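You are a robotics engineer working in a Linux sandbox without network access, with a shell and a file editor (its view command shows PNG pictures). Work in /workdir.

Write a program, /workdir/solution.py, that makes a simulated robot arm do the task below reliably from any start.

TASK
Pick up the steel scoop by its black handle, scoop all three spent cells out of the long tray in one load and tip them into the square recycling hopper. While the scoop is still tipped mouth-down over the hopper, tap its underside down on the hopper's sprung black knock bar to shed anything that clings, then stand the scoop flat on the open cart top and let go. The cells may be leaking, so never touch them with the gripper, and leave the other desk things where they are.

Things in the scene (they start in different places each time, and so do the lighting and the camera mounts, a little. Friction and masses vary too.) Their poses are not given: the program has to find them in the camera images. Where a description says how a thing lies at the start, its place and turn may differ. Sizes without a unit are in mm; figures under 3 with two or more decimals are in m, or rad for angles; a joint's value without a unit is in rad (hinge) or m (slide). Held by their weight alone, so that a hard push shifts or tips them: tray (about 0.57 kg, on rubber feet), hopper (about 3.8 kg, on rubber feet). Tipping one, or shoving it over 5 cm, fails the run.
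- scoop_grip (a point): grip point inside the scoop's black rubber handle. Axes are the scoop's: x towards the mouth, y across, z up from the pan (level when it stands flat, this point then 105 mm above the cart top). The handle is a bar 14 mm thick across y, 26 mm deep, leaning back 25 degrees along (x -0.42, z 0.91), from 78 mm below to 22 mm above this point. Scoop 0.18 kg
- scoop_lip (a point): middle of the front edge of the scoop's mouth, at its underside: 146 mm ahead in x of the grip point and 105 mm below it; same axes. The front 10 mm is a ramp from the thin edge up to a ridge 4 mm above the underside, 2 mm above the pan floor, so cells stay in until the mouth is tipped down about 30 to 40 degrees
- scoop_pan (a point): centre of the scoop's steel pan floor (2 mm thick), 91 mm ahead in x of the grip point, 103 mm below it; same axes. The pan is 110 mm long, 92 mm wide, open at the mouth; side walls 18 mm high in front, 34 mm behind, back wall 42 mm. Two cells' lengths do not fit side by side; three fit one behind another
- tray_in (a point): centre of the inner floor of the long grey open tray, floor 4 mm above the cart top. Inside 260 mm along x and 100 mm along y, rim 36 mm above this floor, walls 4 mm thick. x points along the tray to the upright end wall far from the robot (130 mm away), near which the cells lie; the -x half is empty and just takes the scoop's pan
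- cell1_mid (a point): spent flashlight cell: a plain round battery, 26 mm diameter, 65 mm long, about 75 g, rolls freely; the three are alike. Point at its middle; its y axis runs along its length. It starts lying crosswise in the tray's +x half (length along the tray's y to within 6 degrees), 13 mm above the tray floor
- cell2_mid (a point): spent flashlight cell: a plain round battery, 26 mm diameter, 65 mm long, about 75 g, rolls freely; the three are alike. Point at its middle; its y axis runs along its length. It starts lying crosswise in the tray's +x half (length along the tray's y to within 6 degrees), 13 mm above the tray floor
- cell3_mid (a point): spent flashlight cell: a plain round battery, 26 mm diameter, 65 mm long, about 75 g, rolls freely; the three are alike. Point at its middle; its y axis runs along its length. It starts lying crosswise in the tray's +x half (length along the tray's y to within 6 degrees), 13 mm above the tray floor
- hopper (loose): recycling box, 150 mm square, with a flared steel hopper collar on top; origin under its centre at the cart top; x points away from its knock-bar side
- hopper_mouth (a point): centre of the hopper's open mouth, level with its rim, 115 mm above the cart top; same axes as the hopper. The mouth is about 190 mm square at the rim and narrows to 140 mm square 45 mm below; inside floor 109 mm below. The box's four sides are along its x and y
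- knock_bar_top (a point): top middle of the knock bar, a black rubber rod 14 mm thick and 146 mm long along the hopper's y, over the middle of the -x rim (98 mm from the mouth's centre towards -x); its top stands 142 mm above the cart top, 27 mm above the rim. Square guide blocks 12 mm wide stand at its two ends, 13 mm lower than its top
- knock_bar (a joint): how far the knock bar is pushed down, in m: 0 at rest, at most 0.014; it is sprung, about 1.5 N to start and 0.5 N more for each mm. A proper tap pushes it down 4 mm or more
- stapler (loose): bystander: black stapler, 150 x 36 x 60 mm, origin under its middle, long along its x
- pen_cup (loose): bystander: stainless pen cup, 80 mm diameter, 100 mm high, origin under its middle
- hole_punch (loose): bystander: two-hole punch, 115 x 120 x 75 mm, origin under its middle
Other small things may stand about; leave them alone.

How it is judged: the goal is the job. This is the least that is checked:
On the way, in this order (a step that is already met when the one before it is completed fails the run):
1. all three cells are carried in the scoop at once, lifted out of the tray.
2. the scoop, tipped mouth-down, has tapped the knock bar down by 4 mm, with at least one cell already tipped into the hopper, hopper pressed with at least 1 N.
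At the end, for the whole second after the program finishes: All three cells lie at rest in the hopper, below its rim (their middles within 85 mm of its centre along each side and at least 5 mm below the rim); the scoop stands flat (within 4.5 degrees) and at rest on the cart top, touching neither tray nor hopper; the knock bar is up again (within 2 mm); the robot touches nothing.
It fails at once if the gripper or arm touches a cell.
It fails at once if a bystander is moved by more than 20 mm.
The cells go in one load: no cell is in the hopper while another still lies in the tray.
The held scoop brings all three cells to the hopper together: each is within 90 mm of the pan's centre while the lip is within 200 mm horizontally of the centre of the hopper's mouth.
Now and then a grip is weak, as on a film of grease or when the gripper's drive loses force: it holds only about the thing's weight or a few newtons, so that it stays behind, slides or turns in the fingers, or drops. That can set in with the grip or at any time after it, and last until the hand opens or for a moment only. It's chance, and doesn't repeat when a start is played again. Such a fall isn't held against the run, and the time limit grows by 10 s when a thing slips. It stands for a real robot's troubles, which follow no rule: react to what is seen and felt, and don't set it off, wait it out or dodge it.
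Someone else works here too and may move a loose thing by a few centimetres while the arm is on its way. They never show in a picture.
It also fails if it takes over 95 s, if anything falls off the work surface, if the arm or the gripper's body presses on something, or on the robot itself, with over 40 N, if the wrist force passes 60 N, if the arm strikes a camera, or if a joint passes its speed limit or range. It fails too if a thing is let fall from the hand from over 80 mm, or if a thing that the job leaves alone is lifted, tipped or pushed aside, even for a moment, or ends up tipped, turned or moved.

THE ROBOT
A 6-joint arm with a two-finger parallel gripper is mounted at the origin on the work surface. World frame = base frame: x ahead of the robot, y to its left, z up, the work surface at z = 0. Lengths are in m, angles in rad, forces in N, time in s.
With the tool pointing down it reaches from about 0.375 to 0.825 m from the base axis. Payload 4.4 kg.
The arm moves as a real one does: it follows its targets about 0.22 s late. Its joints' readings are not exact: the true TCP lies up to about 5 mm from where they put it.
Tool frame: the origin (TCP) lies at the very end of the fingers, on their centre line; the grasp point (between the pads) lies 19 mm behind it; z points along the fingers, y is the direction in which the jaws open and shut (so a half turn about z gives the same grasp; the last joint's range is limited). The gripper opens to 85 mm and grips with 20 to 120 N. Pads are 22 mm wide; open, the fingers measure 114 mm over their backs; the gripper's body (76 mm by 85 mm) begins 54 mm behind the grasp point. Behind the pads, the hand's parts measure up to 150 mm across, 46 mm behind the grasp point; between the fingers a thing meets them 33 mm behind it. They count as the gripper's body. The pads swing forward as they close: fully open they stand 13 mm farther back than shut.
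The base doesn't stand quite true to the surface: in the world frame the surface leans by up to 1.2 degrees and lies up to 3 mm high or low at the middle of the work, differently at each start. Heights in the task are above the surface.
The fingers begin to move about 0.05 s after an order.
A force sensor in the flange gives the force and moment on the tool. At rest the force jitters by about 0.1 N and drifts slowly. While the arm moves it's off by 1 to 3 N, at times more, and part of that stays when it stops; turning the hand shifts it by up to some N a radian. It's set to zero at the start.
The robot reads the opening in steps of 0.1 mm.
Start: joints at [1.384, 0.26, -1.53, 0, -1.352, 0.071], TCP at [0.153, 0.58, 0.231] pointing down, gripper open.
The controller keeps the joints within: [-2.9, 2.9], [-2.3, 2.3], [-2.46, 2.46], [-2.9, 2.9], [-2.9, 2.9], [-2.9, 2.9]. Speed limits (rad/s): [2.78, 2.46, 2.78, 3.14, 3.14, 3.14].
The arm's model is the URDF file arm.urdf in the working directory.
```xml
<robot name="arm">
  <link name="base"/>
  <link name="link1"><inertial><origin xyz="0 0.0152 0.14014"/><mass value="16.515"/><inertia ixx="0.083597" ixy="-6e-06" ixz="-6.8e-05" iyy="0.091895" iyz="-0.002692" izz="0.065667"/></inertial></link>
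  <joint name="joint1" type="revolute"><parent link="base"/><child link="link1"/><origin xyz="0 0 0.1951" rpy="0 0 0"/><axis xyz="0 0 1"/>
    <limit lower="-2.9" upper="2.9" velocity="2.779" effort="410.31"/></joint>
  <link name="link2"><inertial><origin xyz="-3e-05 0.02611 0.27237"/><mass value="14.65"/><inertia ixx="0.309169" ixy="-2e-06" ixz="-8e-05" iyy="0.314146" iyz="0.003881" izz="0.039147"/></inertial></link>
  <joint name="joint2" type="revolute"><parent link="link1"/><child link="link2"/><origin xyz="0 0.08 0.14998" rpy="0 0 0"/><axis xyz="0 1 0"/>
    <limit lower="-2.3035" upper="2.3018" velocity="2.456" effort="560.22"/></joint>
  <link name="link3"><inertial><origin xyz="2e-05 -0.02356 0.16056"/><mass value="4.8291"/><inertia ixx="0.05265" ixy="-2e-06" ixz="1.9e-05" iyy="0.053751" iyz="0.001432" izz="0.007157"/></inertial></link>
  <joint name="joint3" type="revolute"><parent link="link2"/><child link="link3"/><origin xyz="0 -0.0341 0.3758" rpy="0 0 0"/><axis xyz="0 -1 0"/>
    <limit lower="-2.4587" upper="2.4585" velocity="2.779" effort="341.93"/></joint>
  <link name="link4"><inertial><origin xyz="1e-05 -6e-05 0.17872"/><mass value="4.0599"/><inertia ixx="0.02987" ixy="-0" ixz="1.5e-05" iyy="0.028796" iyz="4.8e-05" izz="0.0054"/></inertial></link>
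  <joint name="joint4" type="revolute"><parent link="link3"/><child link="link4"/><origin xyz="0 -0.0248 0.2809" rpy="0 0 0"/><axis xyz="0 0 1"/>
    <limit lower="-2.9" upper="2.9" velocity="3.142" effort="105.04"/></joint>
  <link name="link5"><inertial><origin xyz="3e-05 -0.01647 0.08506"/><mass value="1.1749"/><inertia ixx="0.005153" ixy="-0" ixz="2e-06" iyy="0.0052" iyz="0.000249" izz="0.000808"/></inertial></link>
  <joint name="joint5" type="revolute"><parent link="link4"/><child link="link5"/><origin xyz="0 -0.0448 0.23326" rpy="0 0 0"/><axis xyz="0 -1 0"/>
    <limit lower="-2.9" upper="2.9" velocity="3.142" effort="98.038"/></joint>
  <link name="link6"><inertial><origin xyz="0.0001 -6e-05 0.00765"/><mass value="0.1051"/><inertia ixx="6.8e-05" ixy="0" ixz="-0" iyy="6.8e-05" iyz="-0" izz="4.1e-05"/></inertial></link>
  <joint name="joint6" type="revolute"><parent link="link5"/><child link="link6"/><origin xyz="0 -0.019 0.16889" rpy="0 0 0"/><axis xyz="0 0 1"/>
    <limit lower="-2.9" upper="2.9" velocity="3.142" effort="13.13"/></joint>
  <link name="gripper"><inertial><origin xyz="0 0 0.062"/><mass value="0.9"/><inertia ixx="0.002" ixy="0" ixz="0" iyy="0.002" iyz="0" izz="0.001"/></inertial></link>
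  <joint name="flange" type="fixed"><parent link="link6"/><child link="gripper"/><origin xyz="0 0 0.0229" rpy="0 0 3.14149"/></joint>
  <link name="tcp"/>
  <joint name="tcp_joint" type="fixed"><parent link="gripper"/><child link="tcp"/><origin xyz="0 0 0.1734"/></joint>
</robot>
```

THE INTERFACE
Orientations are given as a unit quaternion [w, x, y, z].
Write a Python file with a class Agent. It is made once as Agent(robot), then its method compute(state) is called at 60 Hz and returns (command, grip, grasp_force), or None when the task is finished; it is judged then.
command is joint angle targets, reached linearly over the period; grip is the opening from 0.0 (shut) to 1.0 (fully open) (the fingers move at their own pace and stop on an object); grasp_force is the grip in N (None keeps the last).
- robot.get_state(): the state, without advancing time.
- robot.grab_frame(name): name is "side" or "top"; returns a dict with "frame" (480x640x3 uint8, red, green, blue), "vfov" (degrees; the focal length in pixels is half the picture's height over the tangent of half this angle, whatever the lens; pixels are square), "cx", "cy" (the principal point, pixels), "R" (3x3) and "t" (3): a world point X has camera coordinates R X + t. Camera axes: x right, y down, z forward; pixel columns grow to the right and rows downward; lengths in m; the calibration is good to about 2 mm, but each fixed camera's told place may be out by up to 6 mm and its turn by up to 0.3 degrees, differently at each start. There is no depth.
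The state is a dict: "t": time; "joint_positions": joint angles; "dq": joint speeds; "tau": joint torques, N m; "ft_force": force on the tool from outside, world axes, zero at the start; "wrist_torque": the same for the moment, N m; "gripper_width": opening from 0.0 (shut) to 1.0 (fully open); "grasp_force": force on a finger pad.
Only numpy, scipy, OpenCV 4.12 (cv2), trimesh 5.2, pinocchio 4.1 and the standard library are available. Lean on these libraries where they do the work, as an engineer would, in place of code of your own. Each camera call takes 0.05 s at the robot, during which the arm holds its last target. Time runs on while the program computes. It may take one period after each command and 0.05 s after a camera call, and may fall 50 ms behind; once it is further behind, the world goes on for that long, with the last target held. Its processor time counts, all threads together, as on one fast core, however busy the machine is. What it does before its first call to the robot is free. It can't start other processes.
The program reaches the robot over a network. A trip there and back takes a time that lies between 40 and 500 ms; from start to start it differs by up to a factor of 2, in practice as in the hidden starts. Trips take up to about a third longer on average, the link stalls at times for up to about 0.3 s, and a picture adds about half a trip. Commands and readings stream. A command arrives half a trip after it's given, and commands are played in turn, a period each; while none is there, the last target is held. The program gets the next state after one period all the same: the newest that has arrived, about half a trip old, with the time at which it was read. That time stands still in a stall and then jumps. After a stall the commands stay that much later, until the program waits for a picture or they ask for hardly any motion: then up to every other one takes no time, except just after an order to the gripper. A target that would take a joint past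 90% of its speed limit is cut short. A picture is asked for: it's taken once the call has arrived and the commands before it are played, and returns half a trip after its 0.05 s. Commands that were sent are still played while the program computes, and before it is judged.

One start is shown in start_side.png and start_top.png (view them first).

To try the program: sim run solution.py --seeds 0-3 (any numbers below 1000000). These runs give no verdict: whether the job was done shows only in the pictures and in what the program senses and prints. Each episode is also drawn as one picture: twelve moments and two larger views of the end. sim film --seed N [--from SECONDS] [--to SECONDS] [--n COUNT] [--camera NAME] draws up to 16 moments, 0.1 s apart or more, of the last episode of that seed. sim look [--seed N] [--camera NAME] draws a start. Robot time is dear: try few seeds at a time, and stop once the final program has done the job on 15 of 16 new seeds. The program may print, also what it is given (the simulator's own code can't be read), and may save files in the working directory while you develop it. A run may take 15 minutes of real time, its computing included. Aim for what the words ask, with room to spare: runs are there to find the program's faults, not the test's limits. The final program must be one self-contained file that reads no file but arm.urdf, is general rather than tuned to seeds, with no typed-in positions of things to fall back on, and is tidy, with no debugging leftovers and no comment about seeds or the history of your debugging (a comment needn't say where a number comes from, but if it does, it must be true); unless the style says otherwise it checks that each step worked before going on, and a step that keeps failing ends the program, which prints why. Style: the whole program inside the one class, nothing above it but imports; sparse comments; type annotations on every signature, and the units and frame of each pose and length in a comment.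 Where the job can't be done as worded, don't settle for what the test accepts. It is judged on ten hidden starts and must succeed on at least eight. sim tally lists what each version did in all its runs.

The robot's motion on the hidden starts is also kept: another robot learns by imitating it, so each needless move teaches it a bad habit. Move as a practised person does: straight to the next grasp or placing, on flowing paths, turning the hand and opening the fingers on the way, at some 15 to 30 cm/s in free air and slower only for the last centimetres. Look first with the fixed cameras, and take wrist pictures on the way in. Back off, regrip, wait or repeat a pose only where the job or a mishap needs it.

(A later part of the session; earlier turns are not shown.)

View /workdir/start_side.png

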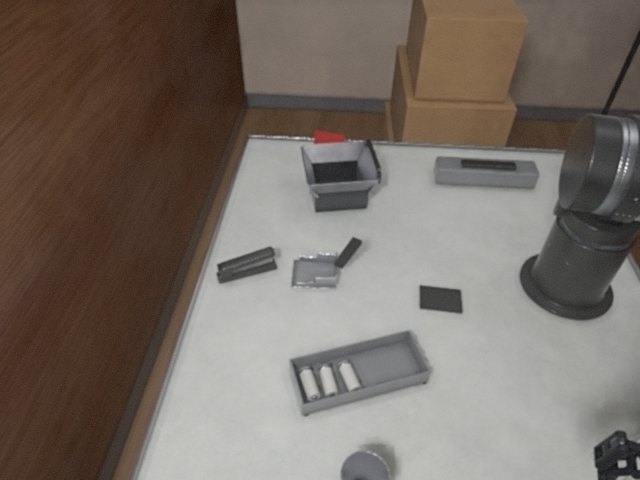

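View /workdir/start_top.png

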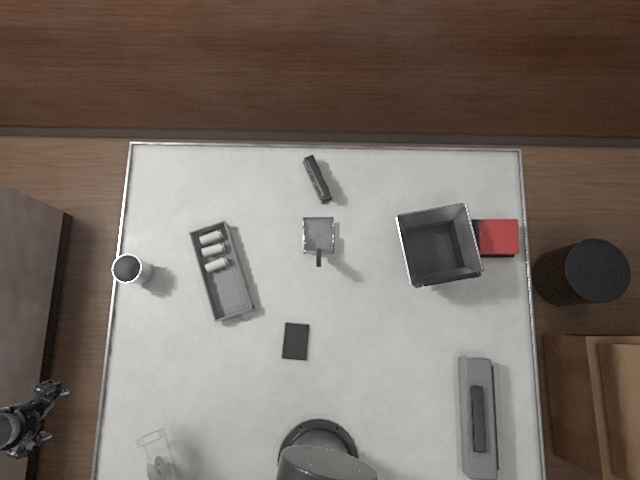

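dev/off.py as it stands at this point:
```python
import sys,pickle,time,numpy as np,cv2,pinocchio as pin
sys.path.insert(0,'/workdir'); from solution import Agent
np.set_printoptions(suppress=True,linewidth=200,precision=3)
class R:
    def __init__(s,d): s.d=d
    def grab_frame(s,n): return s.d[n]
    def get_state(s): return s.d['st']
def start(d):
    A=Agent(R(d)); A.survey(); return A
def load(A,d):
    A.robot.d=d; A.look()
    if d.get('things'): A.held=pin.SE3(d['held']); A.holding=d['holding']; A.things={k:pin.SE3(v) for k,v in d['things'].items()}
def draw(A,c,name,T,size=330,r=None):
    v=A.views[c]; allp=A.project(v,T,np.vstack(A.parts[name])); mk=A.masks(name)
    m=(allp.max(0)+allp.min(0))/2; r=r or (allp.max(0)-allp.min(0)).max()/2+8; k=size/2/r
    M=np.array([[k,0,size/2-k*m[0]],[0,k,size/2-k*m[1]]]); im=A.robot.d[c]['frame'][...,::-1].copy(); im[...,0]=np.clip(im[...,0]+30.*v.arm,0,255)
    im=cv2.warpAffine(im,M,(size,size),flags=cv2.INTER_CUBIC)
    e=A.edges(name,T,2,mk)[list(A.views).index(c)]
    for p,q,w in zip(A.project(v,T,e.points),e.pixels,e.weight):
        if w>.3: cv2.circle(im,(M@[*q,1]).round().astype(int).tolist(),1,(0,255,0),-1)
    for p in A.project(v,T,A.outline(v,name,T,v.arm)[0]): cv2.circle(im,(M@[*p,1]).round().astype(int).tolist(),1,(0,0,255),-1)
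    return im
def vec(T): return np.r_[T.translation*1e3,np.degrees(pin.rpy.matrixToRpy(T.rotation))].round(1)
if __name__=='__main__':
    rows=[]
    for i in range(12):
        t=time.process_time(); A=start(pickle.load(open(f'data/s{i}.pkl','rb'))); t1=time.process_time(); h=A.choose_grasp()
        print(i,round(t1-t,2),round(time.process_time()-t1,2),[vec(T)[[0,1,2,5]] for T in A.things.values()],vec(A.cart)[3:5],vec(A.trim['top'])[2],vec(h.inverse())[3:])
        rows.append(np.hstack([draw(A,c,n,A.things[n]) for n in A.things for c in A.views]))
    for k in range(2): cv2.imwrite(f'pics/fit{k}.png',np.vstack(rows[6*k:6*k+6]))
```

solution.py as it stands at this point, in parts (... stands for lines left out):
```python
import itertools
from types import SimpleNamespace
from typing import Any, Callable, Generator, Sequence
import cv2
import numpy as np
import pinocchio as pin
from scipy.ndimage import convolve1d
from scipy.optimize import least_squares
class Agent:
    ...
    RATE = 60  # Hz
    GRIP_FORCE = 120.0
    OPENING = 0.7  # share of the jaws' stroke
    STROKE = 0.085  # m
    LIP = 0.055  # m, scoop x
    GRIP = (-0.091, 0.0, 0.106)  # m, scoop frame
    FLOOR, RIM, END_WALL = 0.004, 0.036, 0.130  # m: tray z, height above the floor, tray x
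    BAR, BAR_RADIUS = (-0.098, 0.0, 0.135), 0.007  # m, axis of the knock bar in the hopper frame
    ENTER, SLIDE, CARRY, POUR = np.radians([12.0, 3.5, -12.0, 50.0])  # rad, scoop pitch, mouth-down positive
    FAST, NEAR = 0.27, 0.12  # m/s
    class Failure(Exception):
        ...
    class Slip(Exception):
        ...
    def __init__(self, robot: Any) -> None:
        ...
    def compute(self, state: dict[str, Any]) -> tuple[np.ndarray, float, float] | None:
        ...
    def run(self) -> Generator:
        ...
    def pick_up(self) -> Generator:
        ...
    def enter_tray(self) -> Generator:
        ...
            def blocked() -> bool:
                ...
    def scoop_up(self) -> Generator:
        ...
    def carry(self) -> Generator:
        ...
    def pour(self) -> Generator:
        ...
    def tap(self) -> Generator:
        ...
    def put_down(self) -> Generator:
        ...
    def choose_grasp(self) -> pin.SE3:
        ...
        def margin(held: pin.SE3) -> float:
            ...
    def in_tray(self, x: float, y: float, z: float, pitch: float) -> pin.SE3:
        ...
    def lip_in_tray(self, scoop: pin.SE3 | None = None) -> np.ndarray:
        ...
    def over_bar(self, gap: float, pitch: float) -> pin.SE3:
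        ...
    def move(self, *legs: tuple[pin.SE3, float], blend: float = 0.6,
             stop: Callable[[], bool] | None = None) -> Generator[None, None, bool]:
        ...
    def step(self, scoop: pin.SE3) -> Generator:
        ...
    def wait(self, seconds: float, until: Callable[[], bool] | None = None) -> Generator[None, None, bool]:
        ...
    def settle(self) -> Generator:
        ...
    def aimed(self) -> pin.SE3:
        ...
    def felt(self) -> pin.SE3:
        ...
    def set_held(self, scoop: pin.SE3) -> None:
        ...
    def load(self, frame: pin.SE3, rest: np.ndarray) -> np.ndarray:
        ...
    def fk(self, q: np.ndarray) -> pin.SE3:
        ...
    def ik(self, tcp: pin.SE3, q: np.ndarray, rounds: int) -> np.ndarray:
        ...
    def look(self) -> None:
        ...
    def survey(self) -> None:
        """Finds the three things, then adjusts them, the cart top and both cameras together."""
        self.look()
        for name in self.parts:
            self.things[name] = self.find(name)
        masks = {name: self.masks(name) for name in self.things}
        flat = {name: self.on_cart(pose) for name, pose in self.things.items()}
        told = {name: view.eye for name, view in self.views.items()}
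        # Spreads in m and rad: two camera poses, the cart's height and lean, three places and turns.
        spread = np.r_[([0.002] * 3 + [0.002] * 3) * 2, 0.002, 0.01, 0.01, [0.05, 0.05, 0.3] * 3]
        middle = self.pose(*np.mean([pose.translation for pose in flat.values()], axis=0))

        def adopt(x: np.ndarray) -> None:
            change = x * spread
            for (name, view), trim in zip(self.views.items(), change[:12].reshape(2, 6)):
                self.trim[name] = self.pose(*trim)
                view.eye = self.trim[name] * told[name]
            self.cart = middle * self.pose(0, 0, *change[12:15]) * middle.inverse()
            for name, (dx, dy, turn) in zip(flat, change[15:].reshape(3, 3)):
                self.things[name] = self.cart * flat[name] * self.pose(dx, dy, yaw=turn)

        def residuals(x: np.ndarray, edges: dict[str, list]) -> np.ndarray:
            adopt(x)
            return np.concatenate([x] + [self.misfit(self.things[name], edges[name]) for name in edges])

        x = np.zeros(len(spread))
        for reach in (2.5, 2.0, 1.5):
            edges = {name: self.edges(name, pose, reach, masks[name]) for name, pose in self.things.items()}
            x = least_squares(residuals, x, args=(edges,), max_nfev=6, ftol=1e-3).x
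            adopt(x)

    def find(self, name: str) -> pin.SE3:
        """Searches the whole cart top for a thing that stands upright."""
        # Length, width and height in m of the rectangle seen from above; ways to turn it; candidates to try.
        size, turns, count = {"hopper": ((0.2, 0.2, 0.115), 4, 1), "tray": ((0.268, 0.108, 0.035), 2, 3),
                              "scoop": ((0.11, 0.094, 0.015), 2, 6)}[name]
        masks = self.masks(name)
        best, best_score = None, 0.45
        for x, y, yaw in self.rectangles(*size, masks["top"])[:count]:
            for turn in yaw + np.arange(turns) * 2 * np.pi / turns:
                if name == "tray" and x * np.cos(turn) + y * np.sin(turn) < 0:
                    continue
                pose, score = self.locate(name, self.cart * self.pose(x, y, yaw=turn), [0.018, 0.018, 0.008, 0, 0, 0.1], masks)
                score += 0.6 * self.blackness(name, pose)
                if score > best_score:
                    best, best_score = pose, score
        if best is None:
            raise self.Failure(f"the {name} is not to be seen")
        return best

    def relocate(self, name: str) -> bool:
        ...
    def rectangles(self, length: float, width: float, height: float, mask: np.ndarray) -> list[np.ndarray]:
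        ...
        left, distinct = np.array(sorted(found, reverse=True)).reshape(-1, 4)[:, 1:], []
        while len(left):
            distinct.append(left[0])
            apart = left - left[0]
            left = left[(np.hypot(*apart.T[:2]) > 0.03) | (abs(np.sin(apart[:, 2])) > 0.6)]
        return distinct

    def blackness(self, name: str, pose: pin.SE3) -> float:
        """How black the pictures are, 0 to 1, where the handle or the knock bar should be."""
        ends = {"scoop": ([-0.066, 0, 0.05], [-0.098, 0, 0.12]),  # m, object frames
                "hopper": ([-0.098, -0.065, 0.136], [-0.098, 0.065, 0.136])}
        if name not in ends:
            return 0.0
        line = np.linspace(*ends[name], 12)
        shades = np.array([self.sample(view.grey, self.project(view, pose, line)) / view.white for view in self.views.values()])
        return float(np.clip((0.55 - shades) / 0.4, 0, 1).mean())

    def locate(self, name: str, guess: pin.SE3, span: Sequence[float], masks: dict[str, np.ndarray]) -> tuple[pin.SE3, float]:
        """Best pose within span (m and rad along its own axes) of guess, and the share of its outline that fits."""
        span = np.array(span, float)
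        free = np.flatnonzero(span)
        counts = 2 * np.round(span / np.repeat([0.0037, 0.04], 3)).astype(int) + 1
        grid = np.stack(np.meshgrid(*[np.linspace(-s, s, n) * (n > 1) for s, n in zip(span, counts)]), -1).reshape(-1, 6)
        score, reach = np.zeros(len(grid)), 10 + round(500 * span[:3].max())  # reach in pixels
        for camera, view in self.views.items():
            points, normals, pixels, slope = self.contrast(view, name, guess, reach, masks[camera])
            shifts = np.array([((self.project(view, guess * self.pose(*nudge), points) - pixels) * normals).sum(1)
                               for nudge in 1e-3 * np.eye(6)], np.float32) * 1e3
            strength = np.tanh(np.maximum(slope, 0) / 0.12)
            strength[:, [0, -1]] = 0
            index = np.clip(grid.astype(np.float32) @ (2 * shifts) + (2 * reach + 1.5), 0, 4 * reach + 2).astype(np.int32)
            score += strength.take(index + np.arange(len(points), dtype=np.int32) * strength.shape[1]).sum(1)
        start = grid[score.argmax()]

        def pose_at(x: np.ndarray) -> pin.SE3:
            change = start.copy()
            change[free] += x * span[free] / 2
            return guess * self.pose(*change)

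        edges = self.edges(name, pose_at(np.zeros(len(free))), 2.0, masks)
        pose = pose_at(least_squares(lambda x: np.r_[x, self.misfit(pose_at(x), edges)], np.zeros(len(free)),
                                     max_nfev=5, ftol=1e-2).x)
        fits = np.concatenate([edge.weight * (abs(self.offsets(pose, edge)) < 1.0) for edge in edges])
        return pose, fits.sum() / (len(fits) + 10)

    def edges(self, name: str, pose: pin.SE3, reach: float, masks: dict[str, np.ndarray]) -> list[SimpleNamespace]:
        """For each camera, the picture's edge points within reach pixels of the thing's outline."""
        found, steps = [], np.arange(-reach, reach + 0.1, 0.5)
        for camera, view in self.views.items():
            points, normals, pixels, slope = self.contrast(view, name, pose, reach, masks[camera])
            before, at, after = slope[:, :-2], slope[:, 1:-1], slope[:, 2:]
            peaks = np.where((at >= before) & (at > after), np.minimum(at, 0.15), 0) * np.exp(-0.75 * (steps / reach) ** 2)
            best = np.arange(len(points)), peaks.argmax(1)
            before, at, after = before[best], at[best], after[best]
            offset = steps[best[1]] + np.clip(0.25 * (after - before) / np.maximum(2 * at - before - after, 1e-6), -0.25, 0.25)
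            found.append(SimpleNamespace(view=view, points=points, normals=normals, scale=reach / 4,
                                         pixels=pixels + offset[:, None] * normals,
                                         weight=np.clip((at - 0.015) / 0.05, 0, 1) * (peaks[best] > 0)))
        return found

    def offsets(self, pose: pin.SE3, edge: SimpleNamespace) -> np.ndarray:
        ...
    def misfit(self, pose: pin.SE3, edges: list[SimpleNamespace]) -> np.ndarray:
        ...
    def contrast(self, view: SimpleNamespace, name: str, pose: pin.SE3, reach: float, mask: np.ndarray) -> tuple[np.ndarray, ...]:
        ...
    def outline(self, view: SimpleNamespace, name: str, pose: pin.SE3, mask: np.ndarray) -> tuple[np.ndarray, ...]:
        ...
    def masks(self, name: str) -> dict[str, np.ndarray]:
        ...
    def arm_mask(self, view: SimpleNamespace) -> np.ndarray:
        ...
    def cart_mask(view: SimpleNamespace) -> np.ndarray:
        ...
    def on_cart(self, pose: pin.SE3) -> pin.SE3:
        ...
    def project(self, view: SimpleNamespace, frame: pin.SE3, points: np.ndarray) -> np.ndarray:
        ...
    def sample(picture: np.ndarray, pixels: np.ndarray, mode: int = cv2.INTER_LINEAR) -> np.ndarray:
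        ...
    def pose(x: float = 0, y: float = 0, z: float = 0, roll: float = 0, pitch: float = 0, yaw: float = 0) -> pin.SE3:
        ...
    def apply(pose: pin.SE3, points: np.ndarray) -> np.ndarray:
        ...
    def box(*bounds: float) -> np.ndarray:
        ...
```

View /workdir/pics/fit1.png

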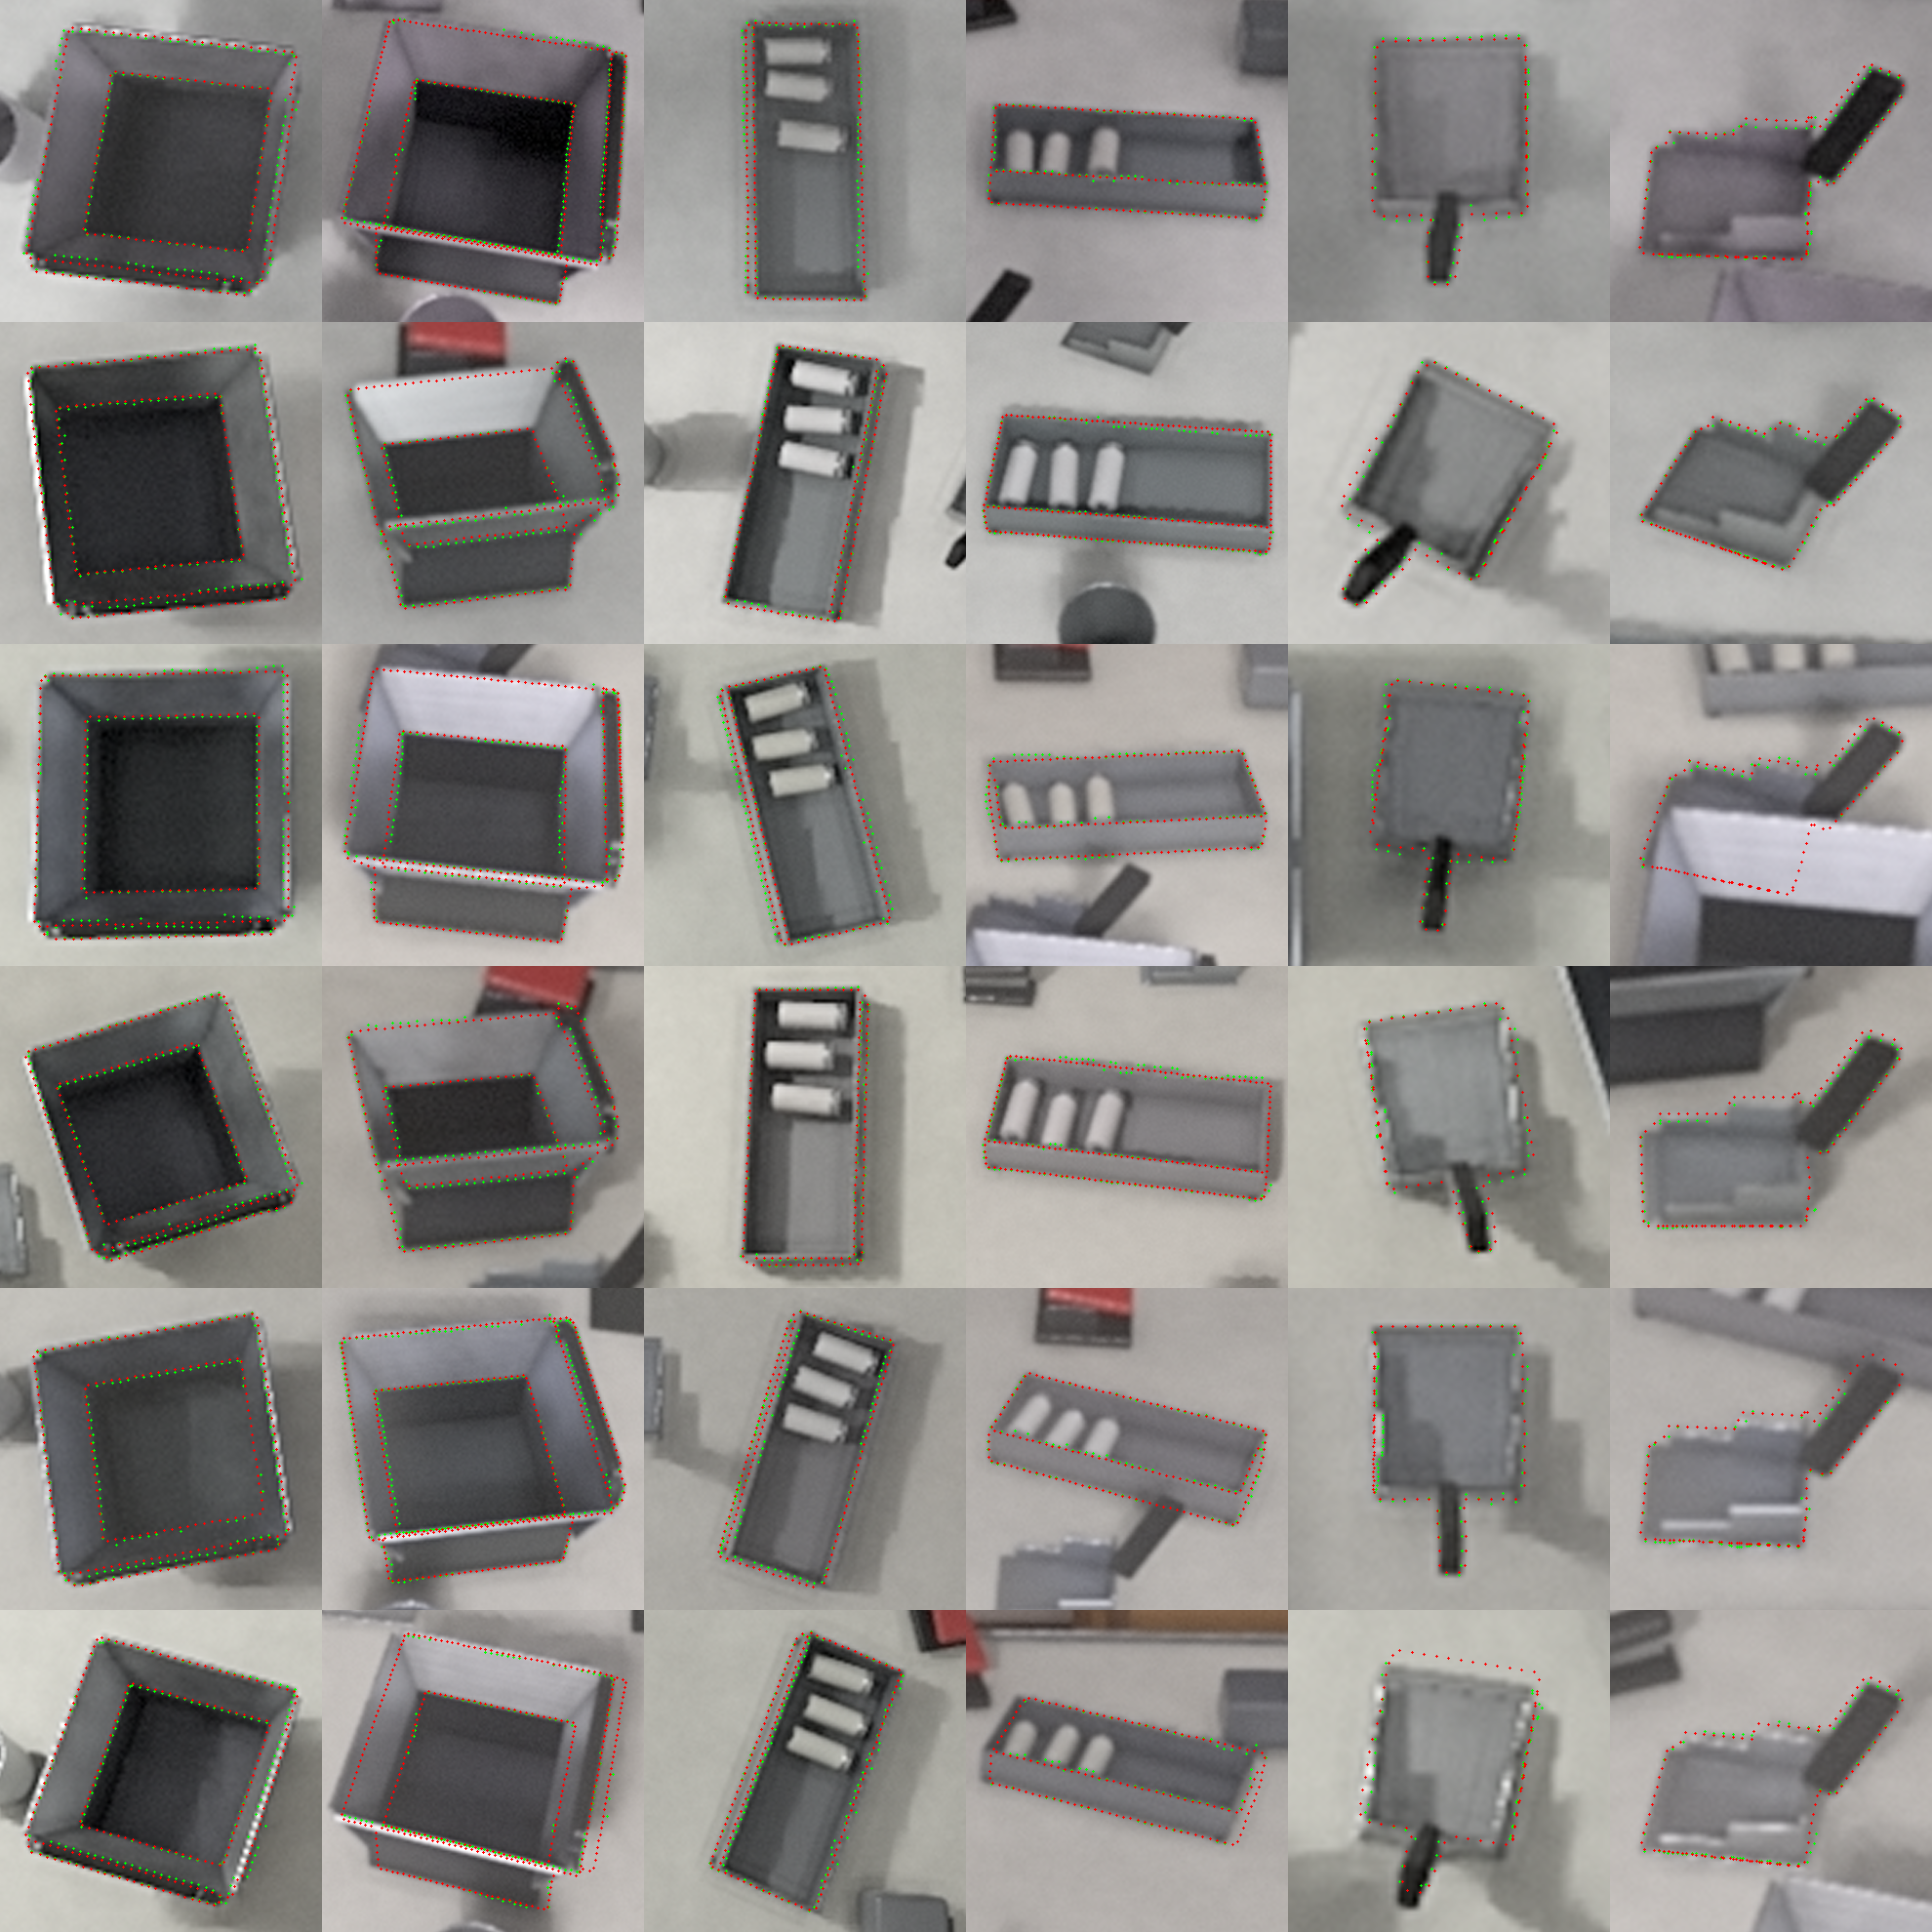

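```bash
cd /workdir; python3 - <<'E'
s=open('solution.py').read()
def rep(a,b):
    global s
    assert s.count(a)==1,(s.count(a),a); s=s.replace(a,b)
rep("""        for name in self.parts:
            self.things[name] = self.find(name)
""","""        sightings = {}
        for name in self.parts:
            sightings[name] = self.find(name)
            self.things[name] = sightings[name]["top"]
""")
rep("""        for reach in (2.5, 2.0, 1.5):
            edges = {name: self.edges(name, pose, reach, masks[name]) for name, pose in self.things.items()}
            x = least_squares(residuals, x, args=(edges,), max_nfev=6, ftol=1e-3).x
            adopt(x)
""","""        edges = {name: [self.edges(name, pose, 3.0, {camera: masks[name][camera]})[0] for camera, pose in seen.items()]
                 for name, seen in sightings.items()}
        for _ in range(3):
            x = least_squares(residuals, x, args=(edges,), max_nfev=10, ftol=1e-3).x
            adopt(x)
            edges = {name: self.edges(name, pose, 2.0, masks[name]) for name, pose in self.things.items()}
""")
rep('''    def find(self, name: str) -> pin.SE3:
        """Searches the whole cart top for a thing that stands upright."""''','''    def find(self, name: str) -> dict[str, pin.SE3]:
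        """Searches the whole cart top for a thing that stands upright; gives its pose as each camera has it."""''')
rep("""                pose, score = self.locate(name, self.cart * self.pose(x, y, yaw=turn), [0.018, 0.018, 0.008, 0, 0, 0.1], masks)
                score += 0.6 * self.blackness(name, pose)
                if score > best_score:
                    best, best_score = pose, score
""","""                pose, seen, score = self.cart * self.pose(x, y, yaw=turn), {}, 0.0
                for camera, span in (("top", [size[0] / 5, 0.018, 0, 0, 0, 0.1]), ("side", [0.022, 0.026, 0, 0, 0, 0.03])):
                    pose, share = self.locate(name, pose, span, {camera: masks[camera]})
                    seen[camera] = pose
                    score += (share + 0.6 * self.blackness(self.views[camera], name, pose)) / 2
                if score > best_score:
                    best, best_score = seen, score
""")
rep("def blackness(self, name","def blackness(self, view: SimpleNamespace, name")
rep("How black the pictures are","How black the picture is")
rep("np.array([self.sample(view.grey, self.project(view, pose, line)) / view.white for view in self.views.values()])","self.sample(view.grey, self.project(view, pose, line)) / view.white")
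rep("""        for camera, view in self.views.items():
            points, normals, pixels, slope = self.contrast(view, name, guess, reach, masks[camera])""","""        for camera, mask in masks.items():
            view = self.views[camera]
            points, normals, pixels, slope = self.contrast(view, name, guess, reach, mask)""")
rep("""        for camera, view in self.views.items():
            points, normals, pixels, slope = self.contrast(view, name, pose, reach, masks[camera])""","""        for camera, mask in masks.items():
            view = self.views[camera]
            points, normals, pixels, slope = self.contrast(view, name, pose, reach, mask)""")
open('solution.py','w').write(s)
E
OMP_NUM_THREADS=1 python3 dev/off.py
cat > dev/res.py <<'E'
from off import *
from collections import defaultdict
acc=defaultdict(list)
for i in range(12):
    A=start(pickle.load(open(f'data/s{i}.pkl','rb')))
    for n,T in A.things.items():
        for c,e in zip(A.views,A.edges(n,T,2.,A.masks(n))):
            r=A.offsets(T,e); loc=defaultdict(list)
            for p,o,w in zip(e.points*1e3,r,e.weight):
                if w>.5: loc[(n,c,tuple(round(x,1) if abs(2*x-round(2*x))<1e-6 and (k==2 or abs(x)>40) else 999 for k,x in enumerate(p.tolist())))].append(o)
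            for k,v in loc.items():
                if len(v)>3: acc[k].append(np.median(v))
for k in sorted(acc):
    if len(acc[k])>3: print(k,len(acc[k]),'%.2f +- %.2f'%(np.mean(acc[k]),np.std(acc[k])))
E
python3 dev/res.py
```

```text
0 0.53 0.02 [array([560.8, 335.9,   2.8,   7.9]), array([ 428.9, -310.9,  -11.4,  -31.1]), array([515.2, 100.1,  -2.4,   3.7])] [1.3 0.4] -0.2 [180.  -5.   0.]
1 0.49 0.02 [array([ 606.4, -174.5,   -1.4,   -2.9]), array([467.4, 321.4,  -2.4,  18.9]), array([548.4,  58.9,  -2. ,   7.6])] [-0.3  0.8] -0.3 [180.  -5.   0.]
2 0.45 0.02 [array([619.1, 253.2,   1.2, -15.1]), array([ 461.3, -345.1,   -3.9,  -33.2]), array([620.4, -14.5,  -1.8,  -8.4])] [0.6 0.6] 0.3 [180. -10.   0.]
3 0.46 0.02 [array([ 543.5, -334. ,   -2.9,  -11.7]), array([481.3, 258.3,  -3.2,   4.6]), array([573.5, -29.8,  -2.6,  -1.7])] [ 0.  -0.5] 2.4 [180.  -5.   0.]
4 0.43 0.02 [array([618.3, 135.4,  -2.2, -11.1]), array([ 516.6, -282.2,   -3.4,   -9.9]), array([559.2, -80.5,  -2.7, -18.8])] [0.5 1.3] 2.5 [180. -10.   0.]
5 0.44 0.02 [array([ 645.4, -217.1,   -6.7,  -16.7]), array([499.1, 349.8,   1.5,   1.8]), array([503.3,  94.6,  -2.2,  14. ])] [ 0.8 -0. ] -0.1 [180. -10.   0.]
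6 0.44 0.02 [array([517.7, 321.1,  -2.5,  -5.6]), array([ 412.2, -212.3,   -3.6,   -0.2]), array([618.9,  69.7,  -5.2,   1.8])] [0.3 0.8] 3.3 [-180.   10.    0.]
7 0.45 0.02 [array([ 504.4, -202.1,   -6.3,   11.4]), array([555.5, 264.9,   2. ,  -2.5]), array([576. ,  59.2,  -1.4, -22. ])] [ 1.  -0.3] 2.0 [-180.   10.    0.]
8 0.43 0.02 [array([487. , 183. ,   2.4,  -4.4]), array([ 423.9, -208.1,   -3.1,    6.6]), array([529.3, -10.4,  -0.8, -12.5])] [0.9 0.3] 0.4 [-180.   10.    0.]
9 0.44 0.02 [array([ 616. , -207.4,   -3.9,   14.8]), array([590.7, 215.6,  -2.1,  -2.3]), array([548. , -42.8,  -2.1,   5.8])] [0.2 1.1] 2.2 [180. -10.   0.]
10 0.41 0.02 [array([493.8, 304. ,   3.3,  11.8]), array([ 519.4, -227.7,   -5.5,  -16.6]), array([580.8, -27.3,  -3.8,   1.4])] [0.9 1.3] 2.8 [-180.    5.    0.]
11 0.39 0.02 [array([529.2, 313.6,  -2.7, -12.3]), array([ 400.6, -327.7,   -3.3,  -20.6]), array([642.7,  47. ,  -2.9,  -6.5])] [ 0. -0.] 3.8 [-180.    5.    0.]
('hopper', 'side', (-106.0, 999, 105.0)) 5 0.83 +- 0.59
('hopper', 'side', (-106.0, 999, 129.0)) 4 -0.15 +- 0.07
('hopper', 'side', (-104.0, 999, 141.0)) 5 0.00 +- 0.11
('hopper', 'side', (-96.0, 999, 115.0)) 11 0.08 +- 1.20
('hopper', 'side', (-75.0, 75.0, 999)) 5 -0.08 +- 0.14
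('hopper', 'side', (-75.0, 999, 1.0)) 5 -0.52 +- 0.31
('hopper', 'side', (-70.0, 999, 70.0)) 12 0.06 +- 0.70
('hopper', 'side', (70.0, 999, 70.0)) 12 1.20 +- 0.47
('hopper', 'side', (75.0, 75.0, 999)) 9 0.88 +- 0.66
('hopper', 'side', (96.0, 999, 116.0)) 9 -0.36 +- 0.53
('hopper', 'side', (999, -96.0, 116.0)) 7 -0.10 +- 1.10
('hopper', 'side', (999, -70.0, 70.0)) 12 0.11 +- 0.39
('hopper', 'side', (999, 70.0, 70.0)) 12 -0.52 +- 0.32
('hopper', 'side', (999, 75.0, 1.0)) 12 0.48 +- 0.56
('hopper', 'side', (999, 96.0, 115.0)) 12 0.25 +- 0.67
('hopper', 'side', (999, 999, 999)) 6 0.68 +- 0.77
('hopper', 'top', (-106.0, 999, 105.0)) 12 0.75 +- 0.68
('hopper', 'top', (-96.0, 999, 115.0)) 12 -0.30 +- 0.87
('hopper', 'top', (-70.0, 999, 70.0)) 11 -0.26 +- 0.33
('hopper', 'top', (70.0, 999, 70.0)) 12 0.64 +- 0.39
('hopper', 'top', (96.0, 999, 116.0)) 12 -0.21 +- 0.48
('hopper', 'top', (999, -96.0, 114.0)) 7 0.97 +- 0.47
('hopper', 'top', (999, -96.0, 116.0)) 5 0.28 +- 0.71
('hopper', 'top', (999, -75.0, 1.0)) 4 1.26 +- 0.80
('hopper', 'top', (999, -70.0, 70.0)) 11 0.23 +- 0.22
('hopper', 'top', (999, 70.0, 70.0)) 12 0.63 +- 0.22
('hopper', 'top', (999, 96.0, 114.0)) 5 0.67 +- 0.27
('hopper', 'top', (999, 96.0, 116.0)) 7 0.05 +- 0.39
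('scoop', 'side', (-55.0, 999, 0.0)) 5 -0.56 +- 0.50
('scoop', 'side', (55.0, 999, 0.0)) 4 -0.07 +- 0.08
('scoop', 'side', (55.0, 999, 1.0)) 7 -0.17 +- 0.09
('scoop', 'side', (999, -46.0, 18.0)) 11 0.63 +- 0.80
('scoop', 'side', (999, -46.0, 34.0)) 9 0.88 +- 1.20
('scoop', 'side', (999, 46.0, 0.0)) 9 0.16 +- 0.17
('scoop', 'side', (999, 999, 999)) 12 0.68 +- 0.31
('scoop', 'top', (-55.0, 999, 0.0)) 12 -0.37 +- 0.68
('scoop', 'top', (55.0, 999, 1.0)) 12 -0.01 +- 0.89
('scoop', 'top', (999, -46.0, 0.0)) 4 0.07 +- 0.20
('scoop', 'top', (999, -46.0, 1.0)) 5 -0.12 +- 0.27
('scoop', 'top', (999, -46.0, 18.0)) 8 -0.00 +- 0.42
('scoop', 'top', (999, -46.0, 34.0)) 6 0.19 +- 0.44
('scoop', 'top', (999, 46.0, 1.0)) 5 -0.15 +- 0.22
('scoop', 'top', (999, 46.0, 18.0)) 11 -0.07 +- 0.18
('scoop', 'top', (999, 46.0, 34.0)) 9 0.65 +- 0.79
('scoop', 'top', (999, 999, 999)) 12 0.31 +- 0.51
('tray', 'side', (-134.0, 999, 0.0)) 5 -0.13 +- 0.47
('tray', 'side', (-133.0, 999, 40.0)) 5 -0.13 +- 0.19
('tray', 'side', (-131.5, 999, 40.0)) 4 -0.38 +- 0.19
('tray', 'side', (133.0, 999, 40.0)) 9 0.05 +- 0.29
('tray', 'side', (999, -53.0, 40.0)) 12 0.21 +- 0.92
('tray', 'side', (999, 51.5, 40.0)) 12 0.18 +- 0.22
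('tray', 'side', (999, 54.0, 0.0)) 12 -0.12 +- 0.24
('tray', 'top', (-134.0, 999, 0.0)) 10 0.46 +- 0.79
('tray', 'top', (-131.5, 999, 40.0)) 5 -0.40 +- 0.82
('tray', 'top', (133.0, 999, 40.0)) 12 0.24 +- 0.71
('tray', 'top', (999, -54.0, 0.0)) 5 -0.09 +- 0.17
('tray', 'top', (999, -53.0, 40.0)) 5 0.52 +- 1.06
('tray', 'top', (999, -51.5, 40.0)) 5 -0.21 +- 0.22
('tray', 'top', (999, 51.5, 40.0)) 7 0.31 +- 0.64
('tray', 'top', (999, 53.0, 40.0)) 5 -0.13 +- 0.07
('tray', 'top', (999, 54.0, 0.0)) 7 -0.45 +- 0.56
```

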